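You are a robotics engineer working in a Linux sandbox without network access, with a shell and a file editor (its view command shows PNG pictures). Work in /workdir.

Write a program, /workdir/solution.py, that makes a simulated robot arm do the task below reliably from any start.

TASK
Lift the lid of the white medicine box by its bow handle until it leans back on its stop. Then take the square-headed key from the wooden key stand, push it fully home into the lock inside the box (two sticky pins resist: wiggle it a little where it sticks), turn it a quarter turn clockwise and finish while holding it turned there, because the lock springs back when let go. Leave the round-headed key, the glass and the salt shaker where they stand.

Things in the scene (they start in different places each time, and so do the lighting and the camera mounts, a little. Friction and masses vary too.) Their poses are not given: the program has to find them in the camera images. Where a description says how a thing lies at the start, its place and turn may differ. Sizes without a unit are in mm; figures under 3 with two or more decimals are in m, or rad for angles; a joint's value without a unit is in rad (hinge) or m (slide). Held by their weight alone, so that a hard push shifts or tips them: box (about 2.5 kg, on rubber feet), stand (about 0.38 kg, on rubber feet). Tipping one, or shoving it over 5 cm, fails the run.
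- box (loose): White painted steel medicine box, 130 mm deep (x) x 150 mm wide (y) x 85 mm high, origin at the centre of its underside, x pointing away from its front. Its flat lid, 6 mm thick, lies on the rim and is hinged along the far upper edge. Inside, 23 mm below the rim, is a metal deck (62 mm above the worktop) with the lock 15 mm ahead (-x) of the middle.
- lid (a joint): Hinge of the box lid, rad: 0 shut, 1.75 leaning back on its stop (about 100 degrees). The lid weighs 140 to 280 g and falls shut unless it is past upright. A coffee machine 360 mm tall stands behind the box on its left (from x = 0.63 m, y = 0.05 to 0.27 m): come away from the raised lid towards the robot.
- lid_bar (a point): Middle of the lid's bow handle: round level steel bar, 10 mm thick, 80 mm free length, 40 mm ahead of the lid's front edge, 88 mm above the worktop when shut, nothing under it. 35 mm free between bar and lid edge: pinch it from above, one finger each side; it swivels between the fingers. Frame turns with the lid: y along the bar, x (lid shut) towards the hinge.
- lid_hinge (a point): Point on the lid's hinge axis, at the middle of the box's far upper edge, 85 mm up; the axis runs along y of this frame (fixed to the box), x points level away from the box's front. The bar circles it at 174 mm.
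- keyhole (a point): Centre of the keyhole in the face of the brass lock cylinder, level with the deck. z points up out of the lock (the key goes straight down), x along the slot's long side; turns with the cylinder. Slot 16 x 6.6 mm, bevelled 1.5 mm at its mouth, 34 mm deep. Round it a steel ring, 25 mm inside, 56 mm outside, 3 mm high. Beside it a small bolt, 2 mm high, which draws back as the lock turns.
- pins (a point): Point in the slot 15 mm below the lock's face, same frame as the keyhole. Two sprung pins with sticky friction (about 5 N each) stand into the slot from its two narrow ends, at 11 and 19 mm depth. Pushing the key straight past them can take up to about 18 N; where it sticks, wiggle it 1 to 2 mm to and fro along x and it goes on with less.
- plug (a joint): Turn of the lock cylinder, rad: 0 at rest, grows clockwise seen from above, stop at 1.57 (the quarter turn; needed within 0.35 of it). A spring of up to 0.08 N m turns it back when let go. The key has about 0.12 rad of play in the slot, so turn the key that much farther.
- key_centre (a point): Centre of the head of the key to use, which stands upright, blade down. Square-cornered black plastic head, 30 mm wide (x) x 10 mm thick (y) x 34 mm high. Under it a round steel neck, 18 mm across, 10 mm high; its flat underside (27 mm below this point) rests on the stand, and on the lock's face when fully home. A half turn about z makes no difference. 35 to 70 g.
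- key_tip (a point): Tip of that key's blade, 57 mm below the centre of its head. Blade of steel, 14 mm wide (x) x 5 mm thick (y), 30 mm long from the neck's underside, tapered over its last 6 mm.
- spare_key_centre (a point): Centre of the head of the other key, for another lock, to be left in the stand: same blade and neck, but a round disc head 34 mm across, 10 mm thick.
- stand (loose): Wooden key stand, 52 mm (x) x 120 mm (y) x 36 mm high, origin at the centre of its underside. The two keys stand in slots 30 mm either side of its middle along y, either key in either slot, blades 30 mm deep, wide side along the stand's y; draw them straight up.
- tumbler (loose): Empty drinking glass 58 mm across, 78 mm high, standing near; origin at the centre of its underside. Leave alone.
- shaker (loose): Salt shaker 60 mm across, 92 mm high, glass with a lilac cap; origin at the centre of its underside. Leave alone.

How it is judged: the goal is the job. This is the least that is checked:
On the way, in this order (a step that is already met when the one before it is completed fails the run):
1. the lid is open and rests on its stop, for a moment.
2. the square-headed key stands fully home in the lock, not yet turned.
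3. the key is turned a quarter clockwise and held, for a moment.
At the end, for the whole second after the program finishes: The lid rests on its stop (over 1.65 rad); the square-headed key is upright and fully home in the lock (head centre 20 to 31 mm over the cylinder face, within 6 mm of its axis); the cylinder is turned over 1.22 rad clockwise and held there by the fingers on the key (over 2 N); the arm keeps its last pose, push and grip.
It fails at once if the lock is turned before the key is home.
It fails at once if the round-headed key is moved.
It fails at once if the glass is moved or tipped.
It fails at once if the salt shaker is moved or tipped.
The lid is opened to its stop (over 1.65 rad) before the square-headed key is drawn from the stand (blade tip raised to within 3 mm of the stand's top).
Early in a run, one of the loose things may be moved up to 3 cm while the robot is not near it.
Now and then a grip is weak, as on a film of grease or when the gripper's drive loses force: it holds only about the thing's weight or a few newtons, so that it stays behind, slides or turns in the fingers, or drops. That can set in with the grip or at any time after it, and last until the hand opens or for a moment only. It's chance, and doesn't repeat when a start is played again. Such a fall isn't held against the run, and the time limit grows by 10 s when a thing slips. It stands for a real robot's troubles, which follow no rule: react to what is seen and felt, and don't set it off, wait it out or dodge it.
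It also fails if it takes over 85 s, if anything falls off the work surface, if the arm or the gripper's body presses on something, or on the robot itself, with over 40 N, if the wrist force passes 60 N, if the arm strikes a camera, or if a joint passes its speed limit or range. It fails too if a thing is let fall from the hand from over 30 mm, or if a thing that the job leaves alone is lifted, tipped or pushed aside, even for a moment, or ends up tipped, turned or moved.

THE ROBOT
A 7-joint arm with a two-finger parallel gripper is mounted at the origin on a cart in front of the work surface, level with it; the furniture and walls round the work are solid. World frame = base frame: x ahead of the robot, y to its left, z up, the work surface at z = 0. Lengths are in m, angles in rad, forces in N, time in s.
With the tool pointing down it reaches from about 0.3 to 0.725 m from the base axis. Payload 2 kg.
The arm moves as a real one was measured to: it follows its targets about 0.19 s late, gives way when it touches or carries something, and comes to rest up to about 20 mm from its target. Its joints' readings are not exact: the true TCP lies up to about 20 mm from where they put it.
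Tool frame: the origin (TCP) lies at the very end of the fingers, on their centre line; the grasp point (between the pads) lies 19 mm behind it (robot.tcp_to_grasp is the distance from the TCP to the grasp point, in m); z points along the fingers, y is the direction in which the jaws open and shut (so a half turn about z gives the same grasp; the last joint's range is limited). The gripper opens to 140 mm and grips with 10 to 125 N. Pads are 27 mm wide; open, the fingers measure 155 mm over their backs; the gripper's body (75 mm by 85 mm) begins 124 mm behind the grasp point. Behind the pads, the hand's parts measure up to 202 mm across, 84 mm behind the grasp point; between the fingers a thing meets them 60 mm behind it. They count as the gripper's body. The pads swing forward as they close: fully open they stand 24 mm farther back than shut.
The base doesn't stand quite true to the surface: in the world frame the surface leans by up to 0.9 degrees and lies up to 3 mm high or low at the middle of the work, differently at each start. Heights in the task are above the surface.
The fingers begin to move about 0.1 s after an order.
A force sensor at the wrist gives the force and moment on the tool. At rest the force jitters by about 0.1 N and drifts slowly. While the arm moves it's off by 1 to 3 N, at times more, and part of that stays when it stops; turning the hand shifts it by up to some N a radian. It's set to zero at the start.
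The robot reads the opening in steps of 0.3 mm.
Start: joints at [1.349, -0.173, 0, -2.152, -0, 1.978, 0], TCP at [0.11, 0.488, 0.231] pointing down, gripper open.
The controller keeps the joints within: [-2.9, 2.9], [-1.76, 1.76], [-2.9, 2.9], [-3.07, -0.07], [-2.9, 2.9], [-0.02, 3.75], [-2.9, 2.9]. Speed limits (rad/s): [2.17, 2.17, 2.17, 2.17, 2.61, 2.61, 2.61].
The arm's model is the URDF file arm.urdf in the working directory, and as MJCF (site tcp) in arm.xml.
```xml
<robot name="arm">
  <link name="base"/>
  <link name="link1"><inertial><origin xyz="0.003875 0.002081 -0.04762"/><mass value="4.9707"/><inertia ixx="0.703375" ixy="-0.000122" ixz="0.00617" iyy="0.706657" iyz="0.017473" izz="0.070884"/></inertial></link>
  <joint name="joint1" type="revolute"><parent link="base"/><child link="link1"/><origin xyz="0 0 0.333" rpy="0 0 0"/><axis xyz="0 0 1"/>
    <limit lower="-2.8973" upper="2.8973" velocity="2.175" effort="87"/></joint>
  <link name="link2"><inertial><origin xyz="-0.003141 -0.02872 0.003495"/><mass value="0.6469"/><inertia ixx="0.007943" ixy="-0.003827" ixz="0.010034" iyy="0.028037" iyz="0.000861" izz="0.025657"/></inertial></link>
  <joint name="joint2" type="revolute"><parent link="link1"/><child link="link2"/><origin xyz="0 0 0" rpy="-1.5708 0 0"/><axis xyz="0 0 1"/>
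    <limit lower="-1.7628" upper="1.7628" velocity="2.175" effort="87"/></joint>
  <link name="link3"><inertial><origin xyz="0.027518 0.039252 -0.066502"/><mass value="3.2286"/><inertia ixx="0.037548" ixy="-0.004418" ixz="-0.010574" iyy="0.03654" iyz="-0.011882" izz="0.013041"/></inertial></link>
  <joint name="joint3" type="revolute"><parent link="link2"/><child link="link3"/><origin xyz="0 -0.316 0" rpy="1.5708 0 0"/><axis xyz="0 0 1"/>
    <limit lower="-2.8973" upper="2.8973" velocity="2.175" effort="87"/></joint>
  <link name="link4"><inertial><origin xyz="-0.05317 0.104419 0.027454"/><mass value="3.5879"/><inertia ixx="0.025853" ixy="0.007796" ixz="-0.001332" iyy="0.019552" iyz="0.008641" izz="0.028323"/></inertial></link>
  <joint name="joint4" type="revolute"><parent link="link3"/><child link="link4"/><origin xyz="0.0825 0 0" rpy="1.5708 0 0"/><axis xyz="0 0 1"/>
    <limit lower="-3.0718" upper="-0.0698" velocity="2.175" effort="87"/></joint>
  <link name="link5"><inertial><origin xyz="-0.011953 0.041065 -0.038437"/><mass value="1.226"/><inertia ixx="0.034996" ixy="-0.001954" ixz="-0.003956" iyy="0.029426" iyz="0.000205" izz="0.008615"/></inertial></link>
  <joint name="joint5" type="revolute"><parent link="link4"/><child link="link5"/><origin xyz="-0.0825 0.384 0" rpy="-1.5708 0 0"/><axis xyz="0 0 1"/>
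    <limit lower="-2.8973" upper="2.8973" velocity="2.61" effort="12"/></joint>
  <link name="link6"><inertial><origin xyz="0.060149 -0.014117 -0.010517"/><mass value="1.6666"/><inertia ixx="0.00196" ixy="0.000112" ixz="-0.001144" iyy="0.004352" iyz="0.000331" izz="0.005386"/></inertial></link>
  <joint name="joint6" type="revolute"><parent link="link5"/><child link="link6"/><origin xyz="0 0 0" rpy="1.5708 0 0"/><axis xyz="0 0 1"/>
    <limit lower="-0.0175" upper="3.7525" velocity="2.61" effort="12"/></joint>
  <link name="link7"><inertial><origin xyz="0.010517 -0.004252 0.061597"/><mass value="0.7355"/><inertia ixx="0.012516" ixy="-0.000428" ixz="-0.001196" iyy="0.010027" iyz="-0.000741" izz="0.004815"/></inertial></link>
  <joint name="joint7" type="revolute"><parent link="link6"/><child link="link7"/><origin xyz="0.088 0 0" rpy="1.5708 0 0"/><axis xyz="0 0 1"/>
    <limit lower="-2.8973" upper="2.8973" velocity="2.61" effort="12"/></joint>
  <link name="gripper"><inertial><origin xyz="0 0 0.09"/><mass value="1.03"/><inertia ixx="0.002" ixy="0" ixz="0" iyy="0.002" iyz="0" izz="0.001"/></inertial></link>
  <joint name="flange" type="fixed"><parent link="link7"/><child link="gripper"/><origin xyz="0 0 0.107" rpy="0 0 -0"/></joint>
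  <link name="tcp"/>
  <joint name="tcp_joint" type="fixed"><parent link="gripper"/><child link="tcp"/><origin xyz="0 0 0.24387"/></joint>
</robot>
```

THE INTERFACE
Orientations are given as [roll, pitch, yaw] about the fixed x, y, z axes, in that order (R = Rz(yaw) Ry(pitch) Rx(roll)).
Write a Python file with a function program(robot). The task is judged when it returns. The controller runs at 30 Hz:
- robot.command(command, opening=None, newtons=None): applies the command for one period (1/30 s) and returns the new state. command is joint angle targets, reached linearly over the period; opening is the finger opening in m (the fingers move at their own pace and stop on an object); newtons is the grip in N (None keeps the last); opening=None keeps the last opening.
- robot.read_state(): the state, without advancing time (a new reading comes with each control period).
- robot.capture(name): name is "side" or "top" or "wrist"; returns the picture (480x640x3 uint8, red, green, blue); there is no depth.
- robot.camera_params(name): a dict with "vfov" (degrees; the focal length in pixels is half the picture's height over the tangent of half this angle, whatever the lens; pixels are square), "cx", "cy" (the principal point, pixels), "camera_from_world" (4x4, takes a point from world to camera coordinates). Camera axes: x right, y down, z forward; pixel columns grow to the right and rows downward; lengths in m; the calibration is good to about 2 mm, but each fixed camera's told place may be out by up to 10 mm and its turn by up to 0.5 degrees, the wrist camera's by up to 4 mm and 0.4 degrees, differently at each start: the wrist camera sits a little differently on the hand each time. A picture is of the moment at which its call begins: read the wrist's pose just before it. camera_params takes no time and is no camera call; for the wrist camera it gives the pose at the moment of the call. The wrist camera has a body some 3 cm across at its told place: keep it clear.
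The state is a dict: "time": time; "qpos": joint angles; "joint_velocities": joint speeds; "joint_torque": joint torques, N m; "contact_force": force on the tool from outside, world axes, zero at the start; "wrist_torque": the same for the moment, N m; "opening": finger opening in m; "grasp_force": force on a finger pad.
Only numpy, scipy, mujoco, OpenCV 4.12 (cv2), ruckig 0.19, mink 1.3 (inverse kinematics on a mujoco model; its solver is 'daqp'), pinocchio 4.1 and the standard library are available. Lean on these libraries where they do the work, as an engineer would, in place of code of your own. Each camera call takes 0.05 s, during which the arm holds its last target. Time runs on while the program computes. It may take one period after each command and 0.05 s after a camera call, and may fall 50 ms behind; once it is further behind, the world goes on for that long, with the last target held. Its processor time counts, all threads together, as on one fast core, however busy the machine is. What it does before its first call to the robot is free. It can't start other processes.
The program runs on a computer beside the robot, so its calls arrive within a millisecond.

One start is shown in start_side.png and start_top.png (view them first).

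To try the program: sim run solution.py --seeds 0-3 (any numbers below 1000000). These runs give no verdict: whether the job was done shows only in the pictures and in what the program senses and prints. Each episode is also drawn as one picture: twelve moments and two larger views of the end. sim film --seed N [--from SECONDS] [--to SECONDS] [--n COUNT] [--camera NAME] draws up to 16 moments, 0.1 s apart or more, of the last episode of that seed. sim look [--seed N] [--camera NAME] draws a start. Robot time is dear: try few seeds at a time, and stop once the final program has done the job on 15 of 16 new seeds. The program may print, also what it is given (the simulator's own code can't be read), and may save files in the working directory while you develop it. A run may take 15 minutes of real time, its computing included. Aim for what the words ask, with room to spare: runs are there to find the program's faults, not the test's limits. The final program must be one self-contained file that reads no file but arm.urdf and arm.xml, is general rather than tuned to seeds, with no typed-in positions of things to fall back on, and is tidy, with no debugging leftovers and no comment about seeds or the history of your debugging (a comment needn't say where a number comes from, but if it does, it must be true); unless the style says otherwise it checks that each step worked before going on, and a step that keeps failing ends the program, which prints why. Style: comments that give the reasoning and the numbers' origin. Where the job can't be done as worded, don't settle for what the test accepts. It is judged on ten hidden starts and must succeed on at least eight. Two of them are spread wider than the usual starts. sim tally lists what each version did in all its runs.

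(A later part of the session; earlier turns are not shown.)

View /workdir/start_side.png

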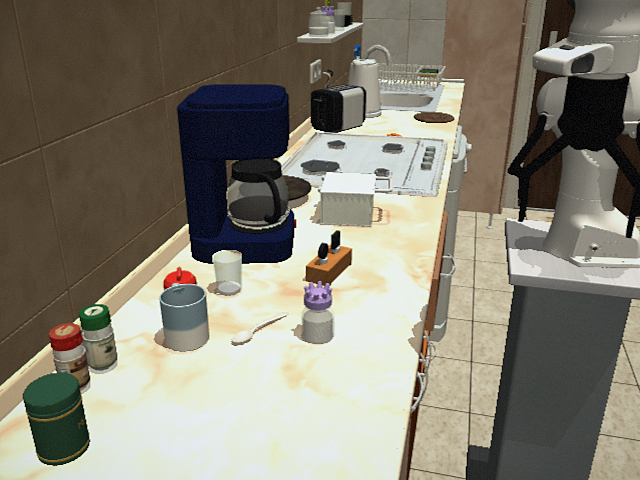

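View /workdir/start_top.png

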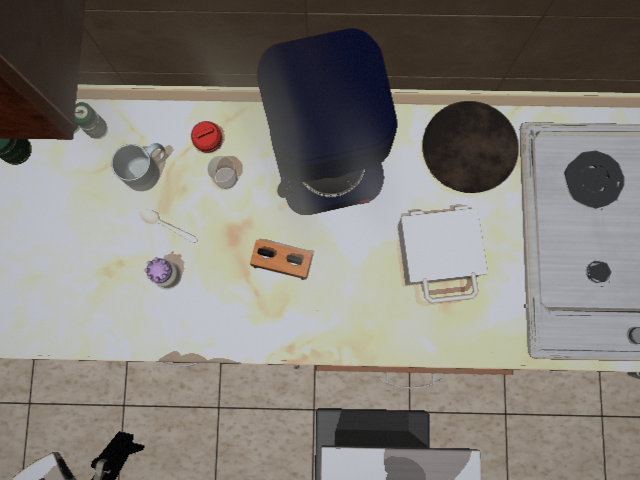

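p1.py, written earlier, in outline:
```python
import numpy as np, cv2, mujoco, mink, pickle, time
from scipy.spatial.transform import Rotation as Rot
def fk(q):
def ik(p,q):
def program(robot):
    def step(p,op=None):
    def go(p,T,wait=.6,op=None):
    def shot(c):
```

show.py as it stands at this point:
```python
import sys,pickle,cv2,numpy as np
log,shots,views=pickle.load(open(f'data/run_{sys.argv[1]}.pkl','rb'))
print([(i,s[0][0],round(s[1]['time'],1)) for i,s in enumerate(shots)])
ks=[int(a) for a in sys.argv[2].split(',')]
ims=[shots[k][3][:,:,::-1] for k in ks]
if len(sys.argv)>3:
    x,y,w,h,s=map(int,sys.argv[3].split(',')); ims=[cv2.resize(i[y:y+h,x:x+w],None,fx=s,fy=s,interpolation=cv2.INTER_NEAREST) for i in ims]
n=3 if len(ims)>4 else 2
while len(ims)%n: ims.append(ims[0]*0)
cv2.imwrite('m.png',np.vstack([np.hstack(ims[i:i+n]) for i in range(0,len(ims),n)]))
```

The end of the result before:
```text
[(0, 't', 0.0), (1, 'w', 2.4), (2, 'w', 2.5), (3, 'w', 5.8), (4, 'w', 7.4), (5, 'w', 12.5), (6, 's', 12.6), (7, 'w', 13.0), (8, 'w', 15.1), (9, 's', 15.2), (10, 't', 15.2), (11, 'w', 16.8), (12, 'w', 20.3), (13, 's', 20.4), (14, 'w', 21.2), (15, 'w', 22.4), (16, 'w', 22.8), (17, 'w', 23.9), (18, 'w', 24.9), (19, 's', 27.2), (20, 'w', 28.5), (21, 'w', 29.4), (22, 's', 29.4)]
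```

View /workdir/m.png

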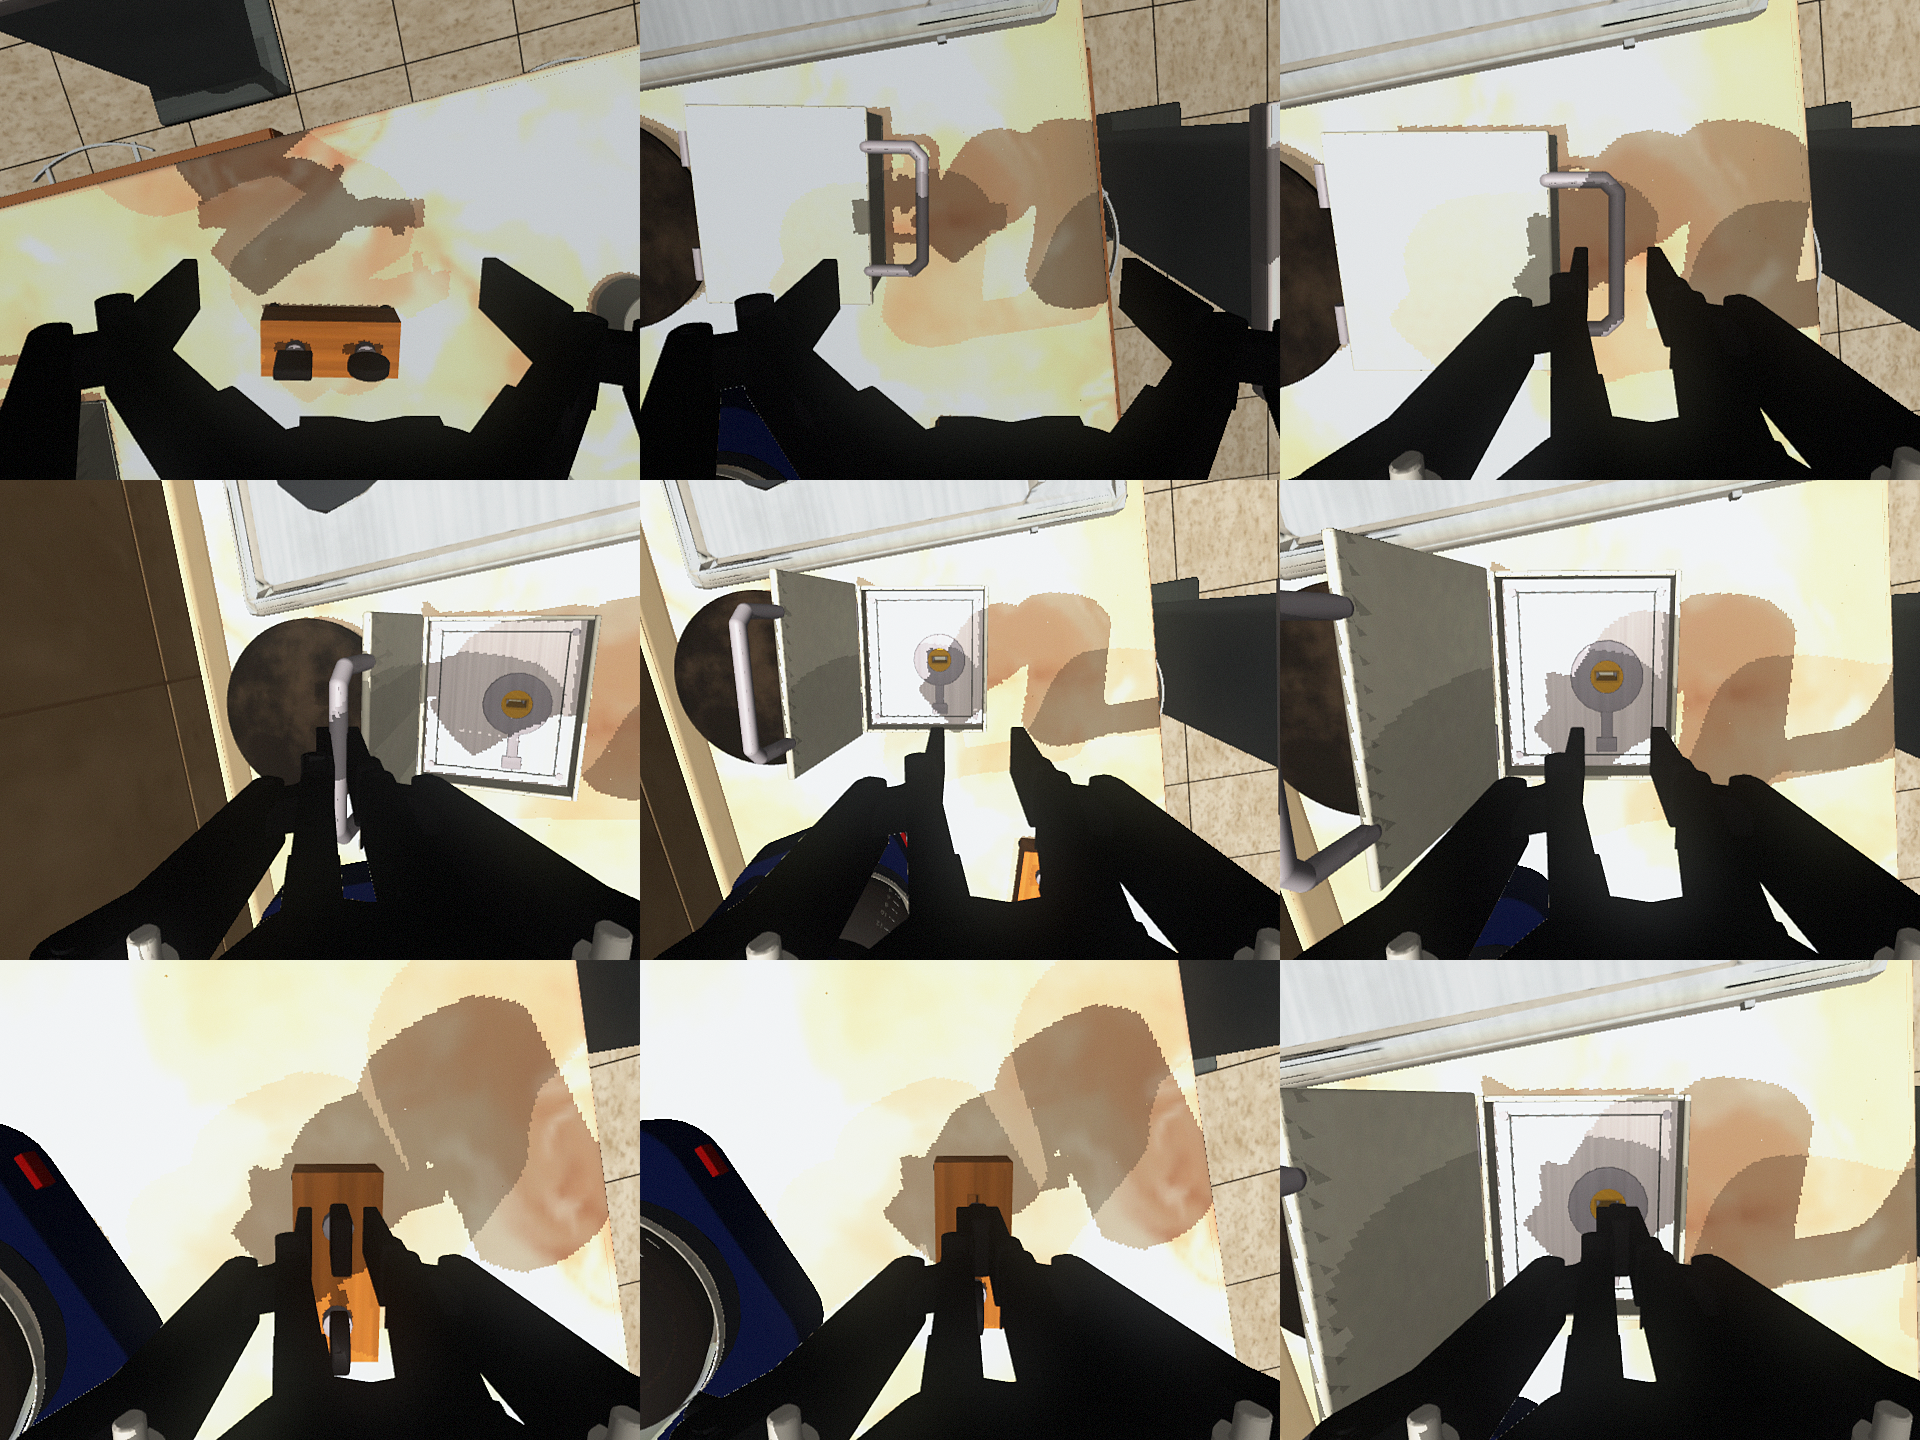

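```bash
cd /workdir; cat > trk.py <<'E'
import sys,pickle,numpy as np
from p1 import fk
exec(open('build.py').read())
np.set_printoptions(precision=1,suppress=True,linewidth=220,sign=' ',floatmode='fixed')
log,shots,views=pickle.load(open(f'data/run_{sys.argv[1]}.pkl','rb')); a,b,n=float(sys.argv[2]),float(sys.argv[3]),int(sys.argv[4])
for i,(p,q,s,tr,qr) in enumerate(log):
    if a<s['time']<b and i%n==0 and i>4:
        T=fk(s['qpos']); m=pose_of(T[:3,:3]@POINT_DOWN,T[:3,3],p[3]); pd=.6*log[i-2][0]+.4*log[i-3][0]
        print('%.2f'%s['time'],m[:4]*1e3,'err',(m-pd)*1e3,'F',s['contact_force'],'Tz %.2f'%s['wrist_torque'][2],'op %.1f gf %.0f'%(s['opening']*1e3,s['grasp_force']),*([tr] if len(sys.argv)>5 else []))
E
python trk.py 42846 0 31 7 t; python show.py 42846 11,15,16,17,20,21 280,160,100,160,4
```

View /workdir/m.png

```text
0.59 [  111.4   485.2   225.4  1339.8] err [-0.9  0.2 -2.1  4.0 -3.4  1.1] F [-1.5  1.1 -0.0] Tz 0.02 op 140.1 gf 0 [-0.2 -0.3  0.0  0.1 -0.0 -0.0  0.1]
0.82 [  134.5   465.8   219.1  1219.4] err [ 0.6  1.1 -3.6 -0.1 -7.5  3.1] F [ 0.3  0.3  2.0] Tz 0.02 op 140.1 gf 0 [-0.6 -1.7  0.2  0.3 -0.2  0.1  0.1]
1.06 [ 180.8  420.9  211.6  967.4] err [ 1.2 -0.6 -0.7 -4.7 -1.1 -0.1] F [-0.1  2.5  1.5] Tz 0.01 op 140.1 gf 0 [-0.1 -2.6  0.7  0.5 -0.1  0.1  0.1]
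1.29 [ 234.9  367.8  200.4  668.0] err [-0.5 -0.9  0.6 -1.8  1.7 -1.0] F [ 0.3  2.4 -0.5] Tz 0.01 op 140.1 gf 0 [ 0.1 -2.2  1.2  0.8 -0.1  0.1 -0.2]
1.52 [ 291.2  315.7  187.7  367.9] err [-0.3  0.1  0.6  1.5  0.5 -0.5] F [-0.0  0.5 -2.1] Tz -0.01 op 140.1 gf 0 [-0.2 -1.8  1.3  0.8  0.0  0.1 -0.1]
1.76 [ 347.0  263.3  174.1   66.7] err [ 0.1  0.1 -0.5  0.3  0.7 -0.6] F [ 2.4  0.2 -1.6] Tz -0.02 op 140.1 gf 0 [-0.3 -1.7  1.4  0.6 -0.0 -0.1 -0.1]
1.99 [ 387.9  223.0  164.6 -161.1] err [-1.0 -0.6 -0.5 -0.6 -1.0  1.6] F [ 1.4  1.3  0.8] Tz -0.03 op 140.1 gf 0 [-0.1 -1.8  1.2  1.1  0.0 -0.0 -0.1]
2.23 [ 406.1  207.5  161.6 -252.3] err [-0.0  0.2  0.4  1.3  0.2 -0.6] F [ 1.0  1.5  0.3] Tz -0.04 op 140.1 gf 0 [-0.2 -1.5  0.9  1.1 -0.0  0.1  0.0]
2.65 [ 407.3  206.5  160.9 -259.0] err [-0.0  0.3 -0.1  1.0  0.0 -0.2] F [ 0.2  2.4  0.2] Tz -0.02 op 140.1 gf 0 [-0.4 -1.7  0.6  1.1 -0.1  0.1  0.1]
2.88 [ 407.7  205.9  161.3 -253.0] err [ 0.4  0.8 -0.1 -6.3 -0.2 -0.9] F [-0.2  3.1  0.1] Tz -0.05 op 140.1 gf 0 [-0.5 -1.9  0.3  1.0 -0.1 -0.1  0.1]
3.12 [ 408.1  195.9  165.3 -133.5] err [ 0.8  0.6  0.5 -3.0  0.6 -0.6] F [ 0.2  3.1  0.6] Tz -0.04 op 140.1 gf 0 [-0.5 -2.2  0.1  0.6 -0.1 -0.0 -0.1]
3.35 [ 407.0  174.2  172.4  117.5] err [-0.3 -0.3  0.5  0.6  0.1 -0.8] F [ 1.5  3.1  0.6] Tz -0.03 op 140.1 gf 0 [-0.6 -1.8  0.3  0.7  0.0 -0.1 -0.0]
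3.58 [ 407.7  148.8  180.8  419.6] err [ 0.4 -0.2  0.2  0.4 -0.1 -0.9] F [ 0.9  2.6  1.0] Tz -0.01 op 140.1 gf 0 [-0.6 -1.6  0.3  0.5 -0.0 -0.2  0.1]
3.82 [ 407.2  124.1  188.7  716.9] err [-0.2  0.2 -0.5  1.5  0.7  0.9] F [-0.5  1.1  0.5] Tz 0.00 op 140.1 gf 0 [-0.6 -1.9  0.3  0.5 -0.2 -0.2  0.1]
4.05 [ 406.5  106.3  195.5  922.2] err [-0.8 -0.2  0.3 -0.9  1.0  0.7] F [-0.6  0.3 -1.2] Tz 0.01 op 140.1 gf 0 [-0.5 -1.6  0.5  0.8 -0.2 -0.0  0.1]
4.28 [ 407.2  100.3  197.0  996.7] err [-0.1  0.0 -0.3 -0.3 -0.2  0.9] F [ 0.4  0.2 -0.9] Tz 0.01 op 140.1 gf 0 [-0.4 -1.6  0.3  0.7 -0.3 -0.1 -0.0]
4.52 [  407.3    99.4   197.3  1001.1] err [-0.2  0.3 -0.1 -0.6  0.3  0.6] F [-0.4  1.4 -0.2] Tz -0.00 op 140.1 gf 0 [-0.4 -1.8  0.2  0.7 -0.4  0.0 -0.2]
4.75 [  410.9    80.1   197.6  1040.4] err [-0.4  0.4  0.2  1.2  0.2  0.3] F [ 0.8  0.7  0.7] Tz -0.00 op 140.1 gf 0 [-0.7 -1.6  0.2  0.9 -0.5  0.2 -0.2]
4.98 [  420.9    27.4   196.6  1138.1] err [-0.3 -0.9 -0.8 -0.1 -1.1 -0.7] F [-1.0  1.3 -0.0] Tz -0.01 op 140.1 gf 0 [-0.6 -1.3  0.5  1.0 -0.2  0.1 -0.1]
5.22 [ 434.3  -40.1  196.6 1270.6] err [-0.1 -0.4 -0.8  1.5  0.2  2.4] F [ 1.7 -0.5 -1.0] Tz 0.01 op 140.1 gf 0 [-0.7 -1.8  0.9  1.2 -0.1  0.2  0.0]
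5.45 [ 444.0  -90.1  197.0 1364.6] err [-0.1 -0.6 -0.4 -0.5 -0.7  0.9] F [-0.3 -1.4 -1.4] Tz 0.02 op 140.1 gf 0 [-0.5 -2.2  0.8  1.2  0.0  0.2  0.0]
5.68 [ 447.2 -107.0  198.0 1399.1] err [-0.4  0.3  0.6 -0.4  0.1 -0.8] F [ 0.4 -0.4  0.3] Tz 0.02 op 140.1 gf 0 [-0.3 -1.8  0.6  1.4 -0.1  0.4 -0.0]
6.10 [ 447.6 -107.8  197.5 1399.7] err [-0.0  0.2  0.1 -1.1  0.4 -0.2] F [ 0.0  0.4 -0.4] Tz 0.01 op 140.1 gf 0 [-0.2 -1.6  0.3  1.5 -0.3  0.3 -0.1]
6.33 [ 450.6 -109.5  192.5 1401.2] err [ 0.2  0.4  0.5  1.8 -0.1 -0.8] F [-1.5  0.3  0.9] Tz 0.00 op 92.7 gf 0 [-0.3 -1.4  0.2  1.4 -0.3  0.4 -0.1]
6.57 [ 465.0 -120.3  161.2 1392.3] err [-0.1 -0.5 -1.7  0.5  0.1  3.1] F [ 0.7  0.9 -0.3] Tz 0.01 op 34.5 gf 0 [-0.4 -1.8  0.3  1.3 -0.1  0.2 -0.1]
6.80 [ 480.5 -130.2  132.6 1383.1] err [ 0.6 -0.3 -1.2 -1.1  0.5  1.0] F [ 0.3  0.6 -1.8] Tz -0.00 op 31.9 gf 0 [-0.3 -2.6  0.6  1.3 -0.1  0.3 -0.1]
7.03 [ 483.0 -131.5  129.6 1383.4] err [ 0.3  0.3  1.2  0.6 -0.3 -1.2] F [-0.1 -0.1  0.3] Tz -0.00 op 31.9 gf 0 [-0.5 -2.4  0.5  1.4 -0.1  0.4 -0.1]
7.27 [ 483.1 -131.5  129.2 1383.5] err [ 0.4  0.3  0.8  0.7 -0.2 -0.9] F [ 0.1  0.1  0.3] Tz -0.00 op 31.9 gf 0 [-0.7 -1.9  0.4  1.0 -0.1  0.4 -0.1]
7.55 [ 483.2 -131.7  128.8 1383.2] err [ 0.5  0.1  0.5  0.4 -0.4 -1.3] F [ 0.5  0.3  0.5] Tz 0.01 op 31.9 gf 0 [-0.8 -1.6  0.3  0.7 -0.1  0.2 -0.1]
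7.78 [ 483.0 -131.8  117.3 1382.9] err [-0.0  0.1 -0.5  0.1  0.4  0.8] F [ 0.6 -0.3  1.1] Tz 0.00 op 31.9 gf 0 [-0.7 -1.8  0.2  0.5 -0.2  0.3 -0.1]
8.02 [ 482.7 -132.2   93.6 1382.3] err [-0.9  0.0 -1.3 -0.5  0.9  2.3] F [-0.3  0.3  0.2] Tz 0.00 op 31.9 gf 0 [-0.5 -2.3  0.2  0.9 -0.3  0.3 -0.0]
8.25 [ 484.1 -132.6   84.2 1382.8] err [ 0.3 -0.2  0.6 -0.0 -0.3 -1.7] F [ 0.3  0.4 -0.1] Tz 0.01 op 31.9 gf 0 [-0.3 -2.2  0.2  1.1 -0.3  0.3  0.1]
8.48 [ 483.9 -132.5   83.8 1382.8] err [ 0.1 -0.2  0.4 -0.0 -0.1 -0.9] F [-0.2  0.3 -0.3] Tz 0.01 op 31.9 gf 0 [-0.2 -1.9  0.2  1.0 -0.4  0.3  0.1]
8.72 [ 482.7 -132.2   83.9 1382.8] err [-1.2  0.2  0.4  0.0  0.7  2.4] F [-0.8 -0.6  0.5] Tz 0.06 op 8.4 gf 22 [-0.2 -1.9  0.2  1.0 -0.4  0.3  0.1]
8.95 [ 482.7 -132.2   83.9 1382.8] err [-1.2  0.1  0.2 -0.0  0.8  2.6] F [-0.8 -0.9  0.8] Tz 0.06 op 8.4 gf 22 [-0.2 -1.9  0.2  1.0 -0.4  0.3  0.1]
9.18 [ 482.8 -132.2   84.4 1382.8] err [-1.2  0.1 -2.4 -0.0  1.2  5.3] F [-1.1 -0.5 -1.1] Tz 0.06 op 8.4 gf 22 [-0.2 -1.9  0.2  1.0 -0.4  0.3  0.1]
9.42 [ 483.0 -132.4   91.0 1382.7] err [-1.4  0.0 -4.9 -0.1  1.3  8.9] F [-0.3  0.7 -2.6] Tz 0.05 op 8.4 gf 21 [-0.2 -1.9  0.2  1.0 -0.4  0.3  0.1]
9.65 [ 484.6 -132.7  106.0 1382.0] err [-2.0 -0.1 -6.1 -0.8  0.9 11.5] F [ 0.2  0.6 -1.9] Tz 0.07 op 8.4 gf 21 [-0.2 -1.9  0.2  1.0 -0.4  0.3  0.1]
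9.88 [ 489.4 -133.4  128.7 1381.1] err [-2.9  0.2 -6.6 -1.7 -0.1 10.8] F [-1.7 -0.0 -1.7] Tz 0.08 op 8.4 gf 21 [-0.2 -1.9  0.2  1.0 -0.4  0.3  0.1]
10.12 [ 499.4 -135.1  156.7 1381.5] err [-4.5  0.5 -6.5 -1.3 -1.1 13.0] F [-1.9  0.7 -2.7] Tz 0.08 op 8.4 gf 21 [-0.2 -1.9  0.2  1.0 -0.4  0.3  0.1]
10.35 [ 515.7 -138.0  186.0 1380.9] err [-7.1  0.9 -6.4 -1.9 -0.2 17.8] F [-3.5  1.5 -1.3] Tz 0.07 op 8.4 gf 20 [-0.2 -1.9  0.2  1.0 -0.4  0.3  0.1]
10.58 [ 539.2 -142.1  214.5 1381.2] err [-9.4  1.5 -4.5 -1.6  0.3 19.4] F [-3.1  0.5 -0.6] Tz 0.07 op 8.4 gf 20 [-0.2 -1.9  0.2  1.0 -0.4  0.3  0.1]
10.82 [ 569.3 -147.4  238.6 1382.2] err [-9.6  1.9 -0.9 -0.6  0.1 15.6] F [-3.4  0.9  1.0] Tz 0.06 op 8.4 gf 20 [-0.2 -1.9  0.2  1.0 -0.4  0.3  0.1]
11.05 [ 601.7 -153.0  254.9 1383.4] err [-8.2  2.0  2.5  0.6  0.1 11.4] F [-3.5  2.8  4.5] Tz 0.09 op 8.4 gf 20 [-0.2 -1.9  0.2  1.0 -0.4  0.3  0.1]
11.28 [ 632.0 -158.3  261.8 1384.1] err [-5.6  1.9  3.1  1.3 -0.5  6.4] F [-1.9  0.7  2.8] Tz 0.10 op 8.4 gf 20 [-0.2 -1.9  0.2  1.0 -0.4  0.3  0.1]
11.52 [ 655.3 -162.4  263.0 1384.4] err [-3.7  1.9  2.6  1.6 -0.5  4.3] F [-0.9  1.6  1.0] Tz 0.11 op 8.4 gf 20 [-0.2 -1.9  0.2  1.0 -0.4  0.3  0.1]
11.75 [ 670.1 -165.0  262.1 1384.8] err [-3.0  2.0  2.0  2.0 -0.2  3.9] F [-0.5  1.6  1.9] Tz 0.12 op 8.4 gf 20 [-0.2 -1.9  0.2  1.0 -0.4  0.3  0.1]
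11.98 [ 677.2 -166.3  261.3 1384.5] err [-2.7  2.0  1.7  1.7  0.3  4.0] F [-0.4  1.4  2.1] Tz 0.16 op 8.4 gf 21 [-0.2 -1.9  0.2  1.0 -0.4  0.3  0.1]
12.22 [ 679.0 -166.6  261.0 1384.5] err [-2.8  2.0  1.6  1.7  0.3  4.1] F [-0.4  2.4  1.7] Tz 0.23 op 8.4 gf 20 [-0.2 -1.9  0.2  1.0 -0.4  0.3  0.1]
12.45 [ 679.1 -166.6  261.0 1384.6] err [-2.8  2.0  1.7  1.8  0.3  4.0] F [-0.5  2.1  1.5] Tz 0.24 op 8.4 gf 20 [-0.2 -1.9  0.2  1.0 -0.4  0.3  0.1]
12.78 [ 679.2 -166.8  260.7 1384.3] err [-2.7  1.9  1.3  1.5  0.2  4.0] F [ 0.2 -0.2 -0.1] Tz -0.01 op 22.5 gf 0 [-0.2 -1.9  0.2  1.0 -0.4  0.3  0.1]
13.07 [ 679.2 -166.8  258.6 1384.3] err [-2.6  1.8 -0.7  1.5  0.7  6.2] F [-0.1 -0.2 -0.4] Tz -0.00 op 36.1 gf 0 [-0.2 -1.9  0.2  1.0 -0.4  0.3  0.1]
13.30 [ 679.8 -167.0  260.6 1384.3] err [-0.8  1.4 -2.1  1.5 -0.0  3.4] F [ 0.2  0.7 -0.8] Tz -0.00 op 36.1 gf 0 [-0.2 -1.9  0.2  1.0 -0.4  0.3  0.1]
13.53 [ 673.6 -166.8  282.9 1383.0] err [ 1.6 -0.2 -2.6  0.2 -1.7 -1.2] F [ 0.3 -0.0 -0.9] Tz -0.00 op 36.1 gf 0 [-0.2 -1.9  0.2  1.0 -0.4  0.3  0.1]
13.77 [ 665.6 -165.1  304.1 1382.9] err [ 0.9 -0.1 -0.5  0.1 -1.6 -1.6] F [-1.0 -0.1  0.2] Tz -0.00 op 36.1 gf 0 [-0.2 -1.9  0.2  1.0 -0.4  0.3  0.1]
14.00 [ 664.4 -164.8  304.6 1382.9] err [ 0.6 -0.0 -1.4  0.1 -1.2 -0.1] F [ 0.2  0.3 -0.2] Tz -0.00 op 36.1 gf 0 [-0.4 -2.4  0.1  1.4 -0.2  0.1  0.0]
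14.23 [ 648.5 -158.8  305.1 1383.1] err [-0.1 -0.7 -0.9  0.3  1.5  0.5] F [ 0.0 -0.9  0.0] Tz -0.02 op 36.1 gf 0 [-0.2 -3.0  0.1  1.7 -0.3  0.2  0.1]
14.47 [ 605.2 -138.7  306.9 1382.1] err [-0.5  0.6  0.9 -0.7  0.1 -1.3] F [-0.6 -2.6  2.2] Tz 0.01 op 36.1 gf 0 [-0.1 -2.7  0.2  1.9 -0.2  0.3  0.0]
14.70 [ 563.5 -121.0  306.4 1382.4] err [ 0.1 -0.3  0.4 -0.4 -0.4  0.4] F [-1.6  0.4 -0.8] Tz 0.01 op 36.1 gf 0 [-0.1 -2.4  0.2  1.6 -0.2  0.3  0.1]
14.93 [ 549.6 -114.4  305.7 1383.2] err [ 0.7 -0.1 -0.3  0.4 -0.5 -0.3] F [-0.0  0.0 -0.3] Tz 0.00 op 36.1 gf 0 [ 0.0 -2.8  0.2  1.4 -0.3  0.1  0.1]
15.32 [ 548.5 -114.2  306.2 1382.6] err [ 0.0 -0.1  0.1 -0.2 -0.4  0.5] F [ 0.6 -0.3 -0.2] Tz -0.00 op 36.1 gf 0 [-0.1 -2.9  0.2  1.2 -0.1  0.1  0.1]
15.55 [ 548.8 -114.3  302.4 1382.7] err [-0.9  0.1  1.7 -0.1 -0.4  0.3] F [-0.2 -0.5  1.2] Tz -0.00 op 36.1 gf 0 [-0.2 -2.7  0.2  0.9 -0.0  0.3 -0.0]
15.78 [ 555.4 -115.5  267.9 1383.3] err [-0.8 -0.1  0.2  0.5 -0.2  0.3] F [-0.3 -0.5  0.8] Tz 0.01 op 36.1 gf 0 [-0.1 -2.0  0.2  0.9  0.1  0.3  0.0]
16.02 [ 566.6 -117.1  212.9 1383.4] err [-0.0  0.0 -2.3  0.6  0.9  3.7] F [-1.0 -1.5 -1.6] Tz 0.00 op 36.1 gf 0 [-0.1 -2.6  0.3  1.0  0.1  0.3  0.1]
16.25 [ 573.6 -118.3  177.5 1382.9] err [-0.5  0.1 -0.3  0.1  0.5  0.4] F [-0.9 -0.4 -1.0] Tz 0.00 op 36.1 gf 0 [-0.0 -3.1  0.3  1.4 -0.1  0.3  0.2]
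16.48 [ 575.9 -118.6  172.4 1381.9] err [ 0.2  0.0  2.7 -0.9 -0.2 -3.6] F [-0.2 -0.0  0.6] Tz 0.00 op 36.1 gf 0 [ 0.1 -2.4  0.3  1.3 -0.3  0.4  0.1]
16.72 [ 575.9 -118.7  169.9 1381.9] err [ 0.2 -0.0  0.2 -0.9  0.2 -1.2] F [ 0.3  0.1 -0.7] Tz 0.00 op 36.1 gf 0 [ 0.1 -1.8  0.4  1.2 -0.5  0.4 -0.0]
17.00 [ 576.0 -118.9  169.7 1382.6] err [ 0.6 -0.3 -0.0 -0.2 -0.8 -1.2] F [-0.0  0.1  0.0] Tz -0.00 op 28.3 gf 0 [ 0.2 -1.7  0.4  1.2 -0.3  0.2 -0.1]
17.23 [ 563.3 -116.4  172.2 1383.1] err [ 3.2 -0.7 -1.8  0.3 -0.1  2.1] F [ 2.0 -0.8 -0.0] Tz 0.00 op 28.0 gf 0 [ 0.1 -2.4  0.4  0.8 -0.2  0.2 -0.1]
17.47 [ 520.0 -107.5  185.4 1384.8] err [ 0.4  0.3  0.3  2.0 -0.5 -0.7] F [ 0.9 -1.5 -0.7] Tz 0.01 op 28.0 gf 0 [-0.2 -3.1  0.4  0.6  0.0  0.3 -0.1]
17.70 [ 482.2 -100.3  196.2 1383.7] err [-2.3  0.8  1.4  0.9 -0.9 -3.7] F [-0.5  0.9  0.4] Tz 0.01 op 28.0 gf 0 [-0.6 -2.3  0.3  0.8  0.0  0.1 -0.1]
17.93 [ 475.3  -99.3  197.3 1382.6] err [-1.4  0.3  0.4 -0.2  0.1 -0.9] F [ 0.3  0.3  0.1] Tz 0.01 op 28.0 gf 0 [-0.5 -1.6  0.3  1.2  0.1  0.1 -0.1]
18.17 [ 475.9  -97.6  196.3 1384.4] err [-0.9 -1.3 -0.2  2.8  0.3  1.0] F [ 0.3 -1.3  0.0] Tz 0.01 op 28.0 gf 0 [-0.2 -1.3  0.3  1.4  0.0  0.1  0.0]
18.40 [ 478.9  -68.3  192.8 1372.4] err [ 1.8 -0.5  0.0  1.2  0.3  2.5] F [-1.1 -1.8  0.7] Tz -0.01 op 28.0 gf 0 [ 0.2 -1.7  0.4  1.0  0.0  0.4  0.1]
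18.63 [ 478.9   -7.5  183.8 1351.7] err [ 1.0  1.0 -1.3  1.9  0.2  2.1] F [ 0.2  0.7  0.6] Tz 0.00 op 28.0 gf 0 [-0.1 -2.5  0.1  0.6 -0.1  0.2  0.1]
18.87 [  478.0    61.2   176.9  1325.2] err [-0.9 -0.1  0.8  0.8  0.7 -2.0] F [-0.3 -0.4 -0.0] Tz 0.01 op 28.0 gf 0 [-0.1 -2.4 -0.3  0.9 -0.3  0.2  0.1]
19.10 [  478.1   120.1   168.7  1301.8] err [-1.5  0.3  0.2 -1.4  0.2 -0.3] F [ 0.6  1.4 -0.3] Tz -0.00 op 28.0 gf 0 [-0.2 -1.7 -0.2  1.3 -0.4  0.2  0.1]
19.33 [  480.6   146.9   164.5  1292.5] err [ 0.6 -0.4 -0.4 -0.7  0.1  0.3] F [ 0.4  0.1  0.5] Tz 0.00 op 28.0 gf 0 [-0.2 -1.9 -0.1  1.1 -0.3  0.1  0.1]
19.57 [  480.2   149.8   164.1  1291.2] err [ 0.2 -0.5 -0.3 -1.0 -0.1  0.8] F [-0.1  0.1  0.3] Tz 0.00 op 28.0 gf 0 [-0.1 -2.3  0.3  1.1 -0.3  0.2  0.1]
19.80 [  485.1   150.9   155.2  1290.5] err [-0.4  0.6  1.5 -1.6  0.9 -2.0] F [-1.3  0.8  0.9] Tz -0.00 op 28.0 gf 0 [-0.3 -1.8  0.6  1.1 -0.4  0.3 -0.0]
20.03 [  497.1   150.1   129.1  1292.0] err [-0.0 -0.1 -1.7 -0.2 -0.5  1.0] F [ 1.3  0.1 -0.7] Tz -0.00 op 28.0 gf 0 [-0.4 -1.9  0.4  1.3 -0.3  0.1 -0.1]
20.27 [  500.7   150.1   124.0  1291.7] err [ 0.4 -0.1 -0.6 -0.4 -0.4  1.0] F [ 0.4  0.4  0.6] Tz 0.00 op 28.0 gf 0 [-0.1 -2.4  0.5  1.3 -0.3  0.2 -0.1]
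20.60 [  501.3   150.5   125.5  1292.1] err [ 1.0  0.3  1.3 -0.0  0.6 -2.1] F [ 0.4 -0.0  0.6] Tz -0.00 op 28.0 gf 0 [-0.0 -2.4  0.5  0.9 -0.2  0.1 -0.1]
20.83 [  500.2   150.3   112.8  1293.4] err [-0.4  0.2  0.9  0.8  0.1 -0.7] F [-0.3 -0.0  0.2] Tz 0.01 op 28.0 gf 0 [-0.2 -1.8  0.4  0.7 -0.2  0.2 -0.1]
21.07 [  500.8   150.0    96.9  1294.3] err [-0.1  0.1 -1.3  1.1 -0.6  1.7] F [-0.0  0.2 -0.7] Tz 0.00 op 28.0 gf 0 [-0.4 -2.1  0.3  0.8 -0.1  0.1 -0.1]
21.35 [  501.0   150.0    97.2  1294.1] err [ 0.1  0.0 -0.3  0.8 -0.3  0.6] F [ 0.0  0.0  0.1] Tz 0.00 op 28.0 gf 0 [-0.5 -2.3  0.3  0.7 -0.1  0.2  0.0]
21.58 [  500.7   149.9    93.9  1294.2] err [-0.3 -0.0  1.1  0.9  0.4 -1.1] F [-1.4  0.4  1.3] Tz -0.00 op 28.0 gf 0 [-0.5 -2.2  0.3  0.7 -0.1  0.4  0.1]
21.82 [  500.8   150.1    79.0  1292.7] err [-0.2  0.1  0.2 -0.7  0.6 -0.6] F [-0.3  0.4 -0.1] Tz 0.00 op 28.0 gf 0 [-0.4 -1.8  0.3  0.8 -0.2  0.2  0.1]
22.05 [  501.6   150.2    64.7  1293.5] err [ 0.6  0.1 -0.2 -0.0 -0.1 -0.5] F [ 0.5  1.3  0.4] Tz 0.01 op 28.0 gf 0 [-0.4 -2.1  0.3  0.6 -0.3  0.2  0.1]
22.28 [  500.8   150.0    58.4  1293.5] err [-0.3 -0.1 -0.0 -0.1 -0.2  0.2] F [ 0.5  0.3 -0.4] Tz 0.01 op 28.0 gf 0 [-0.4 -2.1  0.3  0.8 -0.2  0.2  0.1]
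22.57 [  500.9   150.0    58.5  1293.5] err [-0.1 -0.1  0.1 -0.1 -0.1 -0.1] F [ 0.2  0.3 -0.0] Tz 0.01 op 22.2 gf 0 [-0.4 -2.1  0.3  0.9 -0.1  0.2  0.0]
22.85 [  501.2   150.1    58.8  1293.5] err [ 0.2 -0.0  0.4 -0.0  0.0 -0.8] F [-0.1  0.5 -0.5] Tz 0.01 op 8.1 gf 50 [-0.5 -2.0  0.3  0.9 -0.1  0.2  0.0]
23.08 [  501.2   150.1    60.0  1293.4] err [ 0.2  0.0 -1.5 -0.2  0.1 -0.7] F [-0.6  0.1 -1.2] Tz 0.01 op 8.1 gf 50 [-0.4 -2.1  0.3  1.0 -0.1 -0.0 -0.0]
23.32 [  500.8   150.1    72.4  1292.4] err [ 0.1 -0.0 -0.5 -1.2  0.1  1.0] F [ 0.6  0.0 -0.7] Tz 0.00 op 8.1 gf 50 [-0.3 -2.7  0.3  1.1 -0.0  0.1 -0.1]
23.55 [  500.2   149.9    84.9  1292.7] err [-0.4 -0.3  0.3 -0.9  0.4 -0.3] F [-0.1  0.5 -1.1] Tz 0.00 op 8.1 gf 50 [-0.1 -2.4  0.4  1.3 -0.2 -0.0 -0.1]
23.78 [  500.9   150.3    95.9  1293.3] err [ 0.6  0.1 -0.0 -0.2  0.3 -0.5] F [ 0.4 -0.0 -0.3] Tz 0.00 op 8.1 gf 50 [ 0.0 -2.4  0.4  1.2 -0.3 -0.0 -0.1]
24.07 [  500.1   150.0    98.3  1293.7] err [-0.2 -0.2 -0.2  0.1 -0.7  1.2] F [ 0.2  0.4 -0.3] Tz 0.00 op 8.1 gf 50 [ 0.0 -2.6  0.4  1.0 -0.2  0.1 -0.1]
24.30 [  499.5   149.8   108.8  1293.7] err [-0.5 -0.4 -1.2  0.1 -0.3 -0.6] F [-0.0 -0.1 -2.0] Tz 0.00 op 8.1 gf 50 [ 0.1 -2.8  0.4  1.3 -0.1 -0.1 -0.1]
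24.53 [  499.2   150.9   149.0  1294.7] err [-0.0  0.7  2.1  1.1  1.6 -2.6] F [-0.8  0.6 -0.8] Tz 0.00 op 8.1 gf 50 [-0.0 -2.4  0.4  1.5 -0.2  0.1 -0.1]
24.77 [  499.0   150.7   181.6  1294.1] err [ 0.4  0.4  0.8  0.5  1.0 -1.8] F [ 1.4 -0.0  1.0] Tz 0.01 op 8.1 gf 50 [-0.1 -1.8  0.4  1.0 -0.3 -0.1 -0.0]
25.05 [  497.9   150.3   186.7  1294.0] err [-0.5  0.0 -1.7  0.4 -0.6  2.8] F [ 0.2  0.1 -0.9] Tz -0.00 op 8.1 gf 50 [-0.1 -2.3  0.4  1.1 -0.3 -0.1  0.1]
25.28 [  494.8   150.3   188.5  1293.3] err [ 1.3  0.0  0.2 -0.3  0.1  0.5] F [ 1.1  0.9 -0.7] Tz -0.00 op 8.1 gf 50 [ 0.0 -2.9  0.4  1.2 -0.4  0.0  0.2]
25.52 [  479.5   150.2   189.1  1293.7] err [-1.6 -0.1  0.8  0.2 -0.8  0.5] F [-0.8 -0.5 -1.3] Tz 0.01 op 8.1 gf 50 [-0.1 -2.7  0.4  1.0 -0.3  0.3  0.1]
25.75 [  478.9   150.0   188.5  1293.7] err [-1.1  0.1  0.2  0.0 -0.5 -0.2] F [-0.4  0.4 -0.9] Tz 0.00 op 8.1 gf 50 [-0.4 -2.1  0.3  1.3 -0.1  0.3  0.0]
25.98 [  481.2   135.6   188.8  1297.1] err [ 1.7  0.9 -0.1 -1.4 -0.1 -0.7] F [-0.1  1.8  0.4] Tz -0.00 op 8.1 gf 50 [-0.7 -2.2  0.2  1.1  0.0  0.2 -0.1]
26.22 [  479.0    86.9   189.6  1311.2] err [ 1.0 -0.7 -0.7 -2.4  0.1  1.0] F [-1.3  1.9 -0.9] Tz 0.01 op 8.1 gf 50 [-0.4 -2.8  0.5  0.8 -0.0  0.0 -0.1]
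26.45 [  474.9    18.7   193.0  1335.0] err [-0.9 -0.6  0.5 -0.4  0.5 -0.3] F [-1.7 -0.1 -0.2] Tz 0.01 op 8.1 gf 50 [-0.3 -2.6  1.0  1.0 -0.2  0.1 -0.1]
26.68 [ 472.6  -50.2  194.3 1358.0] err [-1.0  0.1 -0.4  0.3 -0.5 -0.2] F [ 2.0  0.0 -0.0] Tz -0.00 op 8.1 gf 50 [-0.4 -2.1  1.1  1.3 -0.1 -0.0 -0.2]
26.92 [ 471.3 -105.0  196.1 1375.8] err [-0.5 -0.2 -0.3  0.7  0.6  1.8] F [ 0.2 -0.9  0.3] Tz -0.00 op 8.1 gf 50 [-0.1 -2.1  1.1  1.5 -0.1  0.1 -0.0]
27.15 [ 471.0 -126.7  196.8 1383.2] err [-0.1  0.7 -0.3  0.9 -0.1  1.1] F [-0.3  0.1 -0.6] Tz 0.01 op 8.1 gf 50 [-0.3 -2.3  0.8  1.5 -0.1  0.2 -0.1]
27.43 [ 471.2 -128.6  197.2 1383.6] err [-0.3  0.4  0.2  0.8 -0.1  0.2] F [ 0.3  0.3 -0.6] Tz 0.01 op 8.1 gf 50 [-0.5 -2.1  0.5  1.7  0.0  0.3 -0.1]
27.67 [ 486.2 -128.8  193.3 1385.4] err [-0.5 -1.3  0.3  2.6 -0.2 -1.5] F [-2.1 -0.8 -0.8] Tz 0.01 op 8.1 gf 50 [-0.1 -1.7  0.4  2.0 -0.1  0.3  0.1]
27.90 [ 529.5 -122.8  181.3 1383.3] err [ 1.4  0.6 -0.9  0.5  1.2  0.5] F [-0.1  0.5  0.5] Tz -0.00 op 8.1 gf 50 [ 0.0 -2.0  0.4  1.8 -0.3  0.3  0.1]
28.13 [ 567.5 -119.9  171.7 1383.4] err [ 1.8 -0.3 -0.6  0.6 -0.2 -1.2] F [ 1.4  1.0 -0.6] Tz -0.01 op 8.1 gf 50 [-0.1 -2.7  0.1  1.5 -0.2  0.1  0.2]
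28.37 [ 575.2 -118.5  170.3 1382.1] err [-0.5  0.2  0.6 -0.7  0.1 -0.1] F [ 0.5 -0.2 -0.5] Tz 0.00 op 8.1 gf 50 [-0.2 -2.6  0.2  1.5 -0.3  0.2  0.1]
28.65 [ 575.1 -118.5  169.5 1382.0] err [-0.6  0.2 -0.0 -0.8  0.3  0.9] F [-0.1 -0.3 -0.2] Tz 0.00 op 8.1 gf 50 [-0.2 -2.3  0.3  1.7 -0.3  0.4 -0.1]
28.88 [ 575.9 -127.5  160.1 1383.3] err [ 1.7  0.3  1.0  0.5 -0.4 -1.1] F [ 1.0  1.2  0.4] Tz -0.01 op 8.1 gf 50 [-0.6 -2.5  0.2  1.3 -0.3  0.6 -0.2]
29.12 [ 571.5 -147.1  137.3 1382.2] err [-0.0 -1.9 -1.5 -0.6 -0.7  0.5] F [-0.1 -0.7 -2.0] Tz 0.01 op 8.1 gf 50 [-0.2 -2.9  0.4  1.2 -0.0  0.3 -0.0]
29.35 [ 571.0 -148.5  134.6 1382.4] err [-0.0  0.1 -0.3 -0.4  0.1  0.2] F [-0.3 -0.3 -0.7] Tz -0.01 op 8.1 gf 50 [-0.0 -3.1  0.5  1.4 -0.1  0.3 -0.1]
[(0, 't', 0.0), (1, 'w', 2.4), (2, 'w', 2.5), (3, 'w', 5.8), (4, 'w', 7.4), (5, 'w', 12.5), (6, 's', 12.6), (7, 'w', 13.0), (8, 'w', 15.1), (9, 's', 15.2), (10, 't', 15.2), (11, 'w', 16.8), (12, 'w', 20.3), (13, 's', 20.4), (14, 'w', 21.2), (15, 'w', 22.4), (16, 'w', 22.8), (17, 'w', 23.9), (18, 'w', 24.9), (19, 's', 27.2), (20, 'w', 28.5), (21, 'w', 29.4), (22, 's', 29.4)]
```

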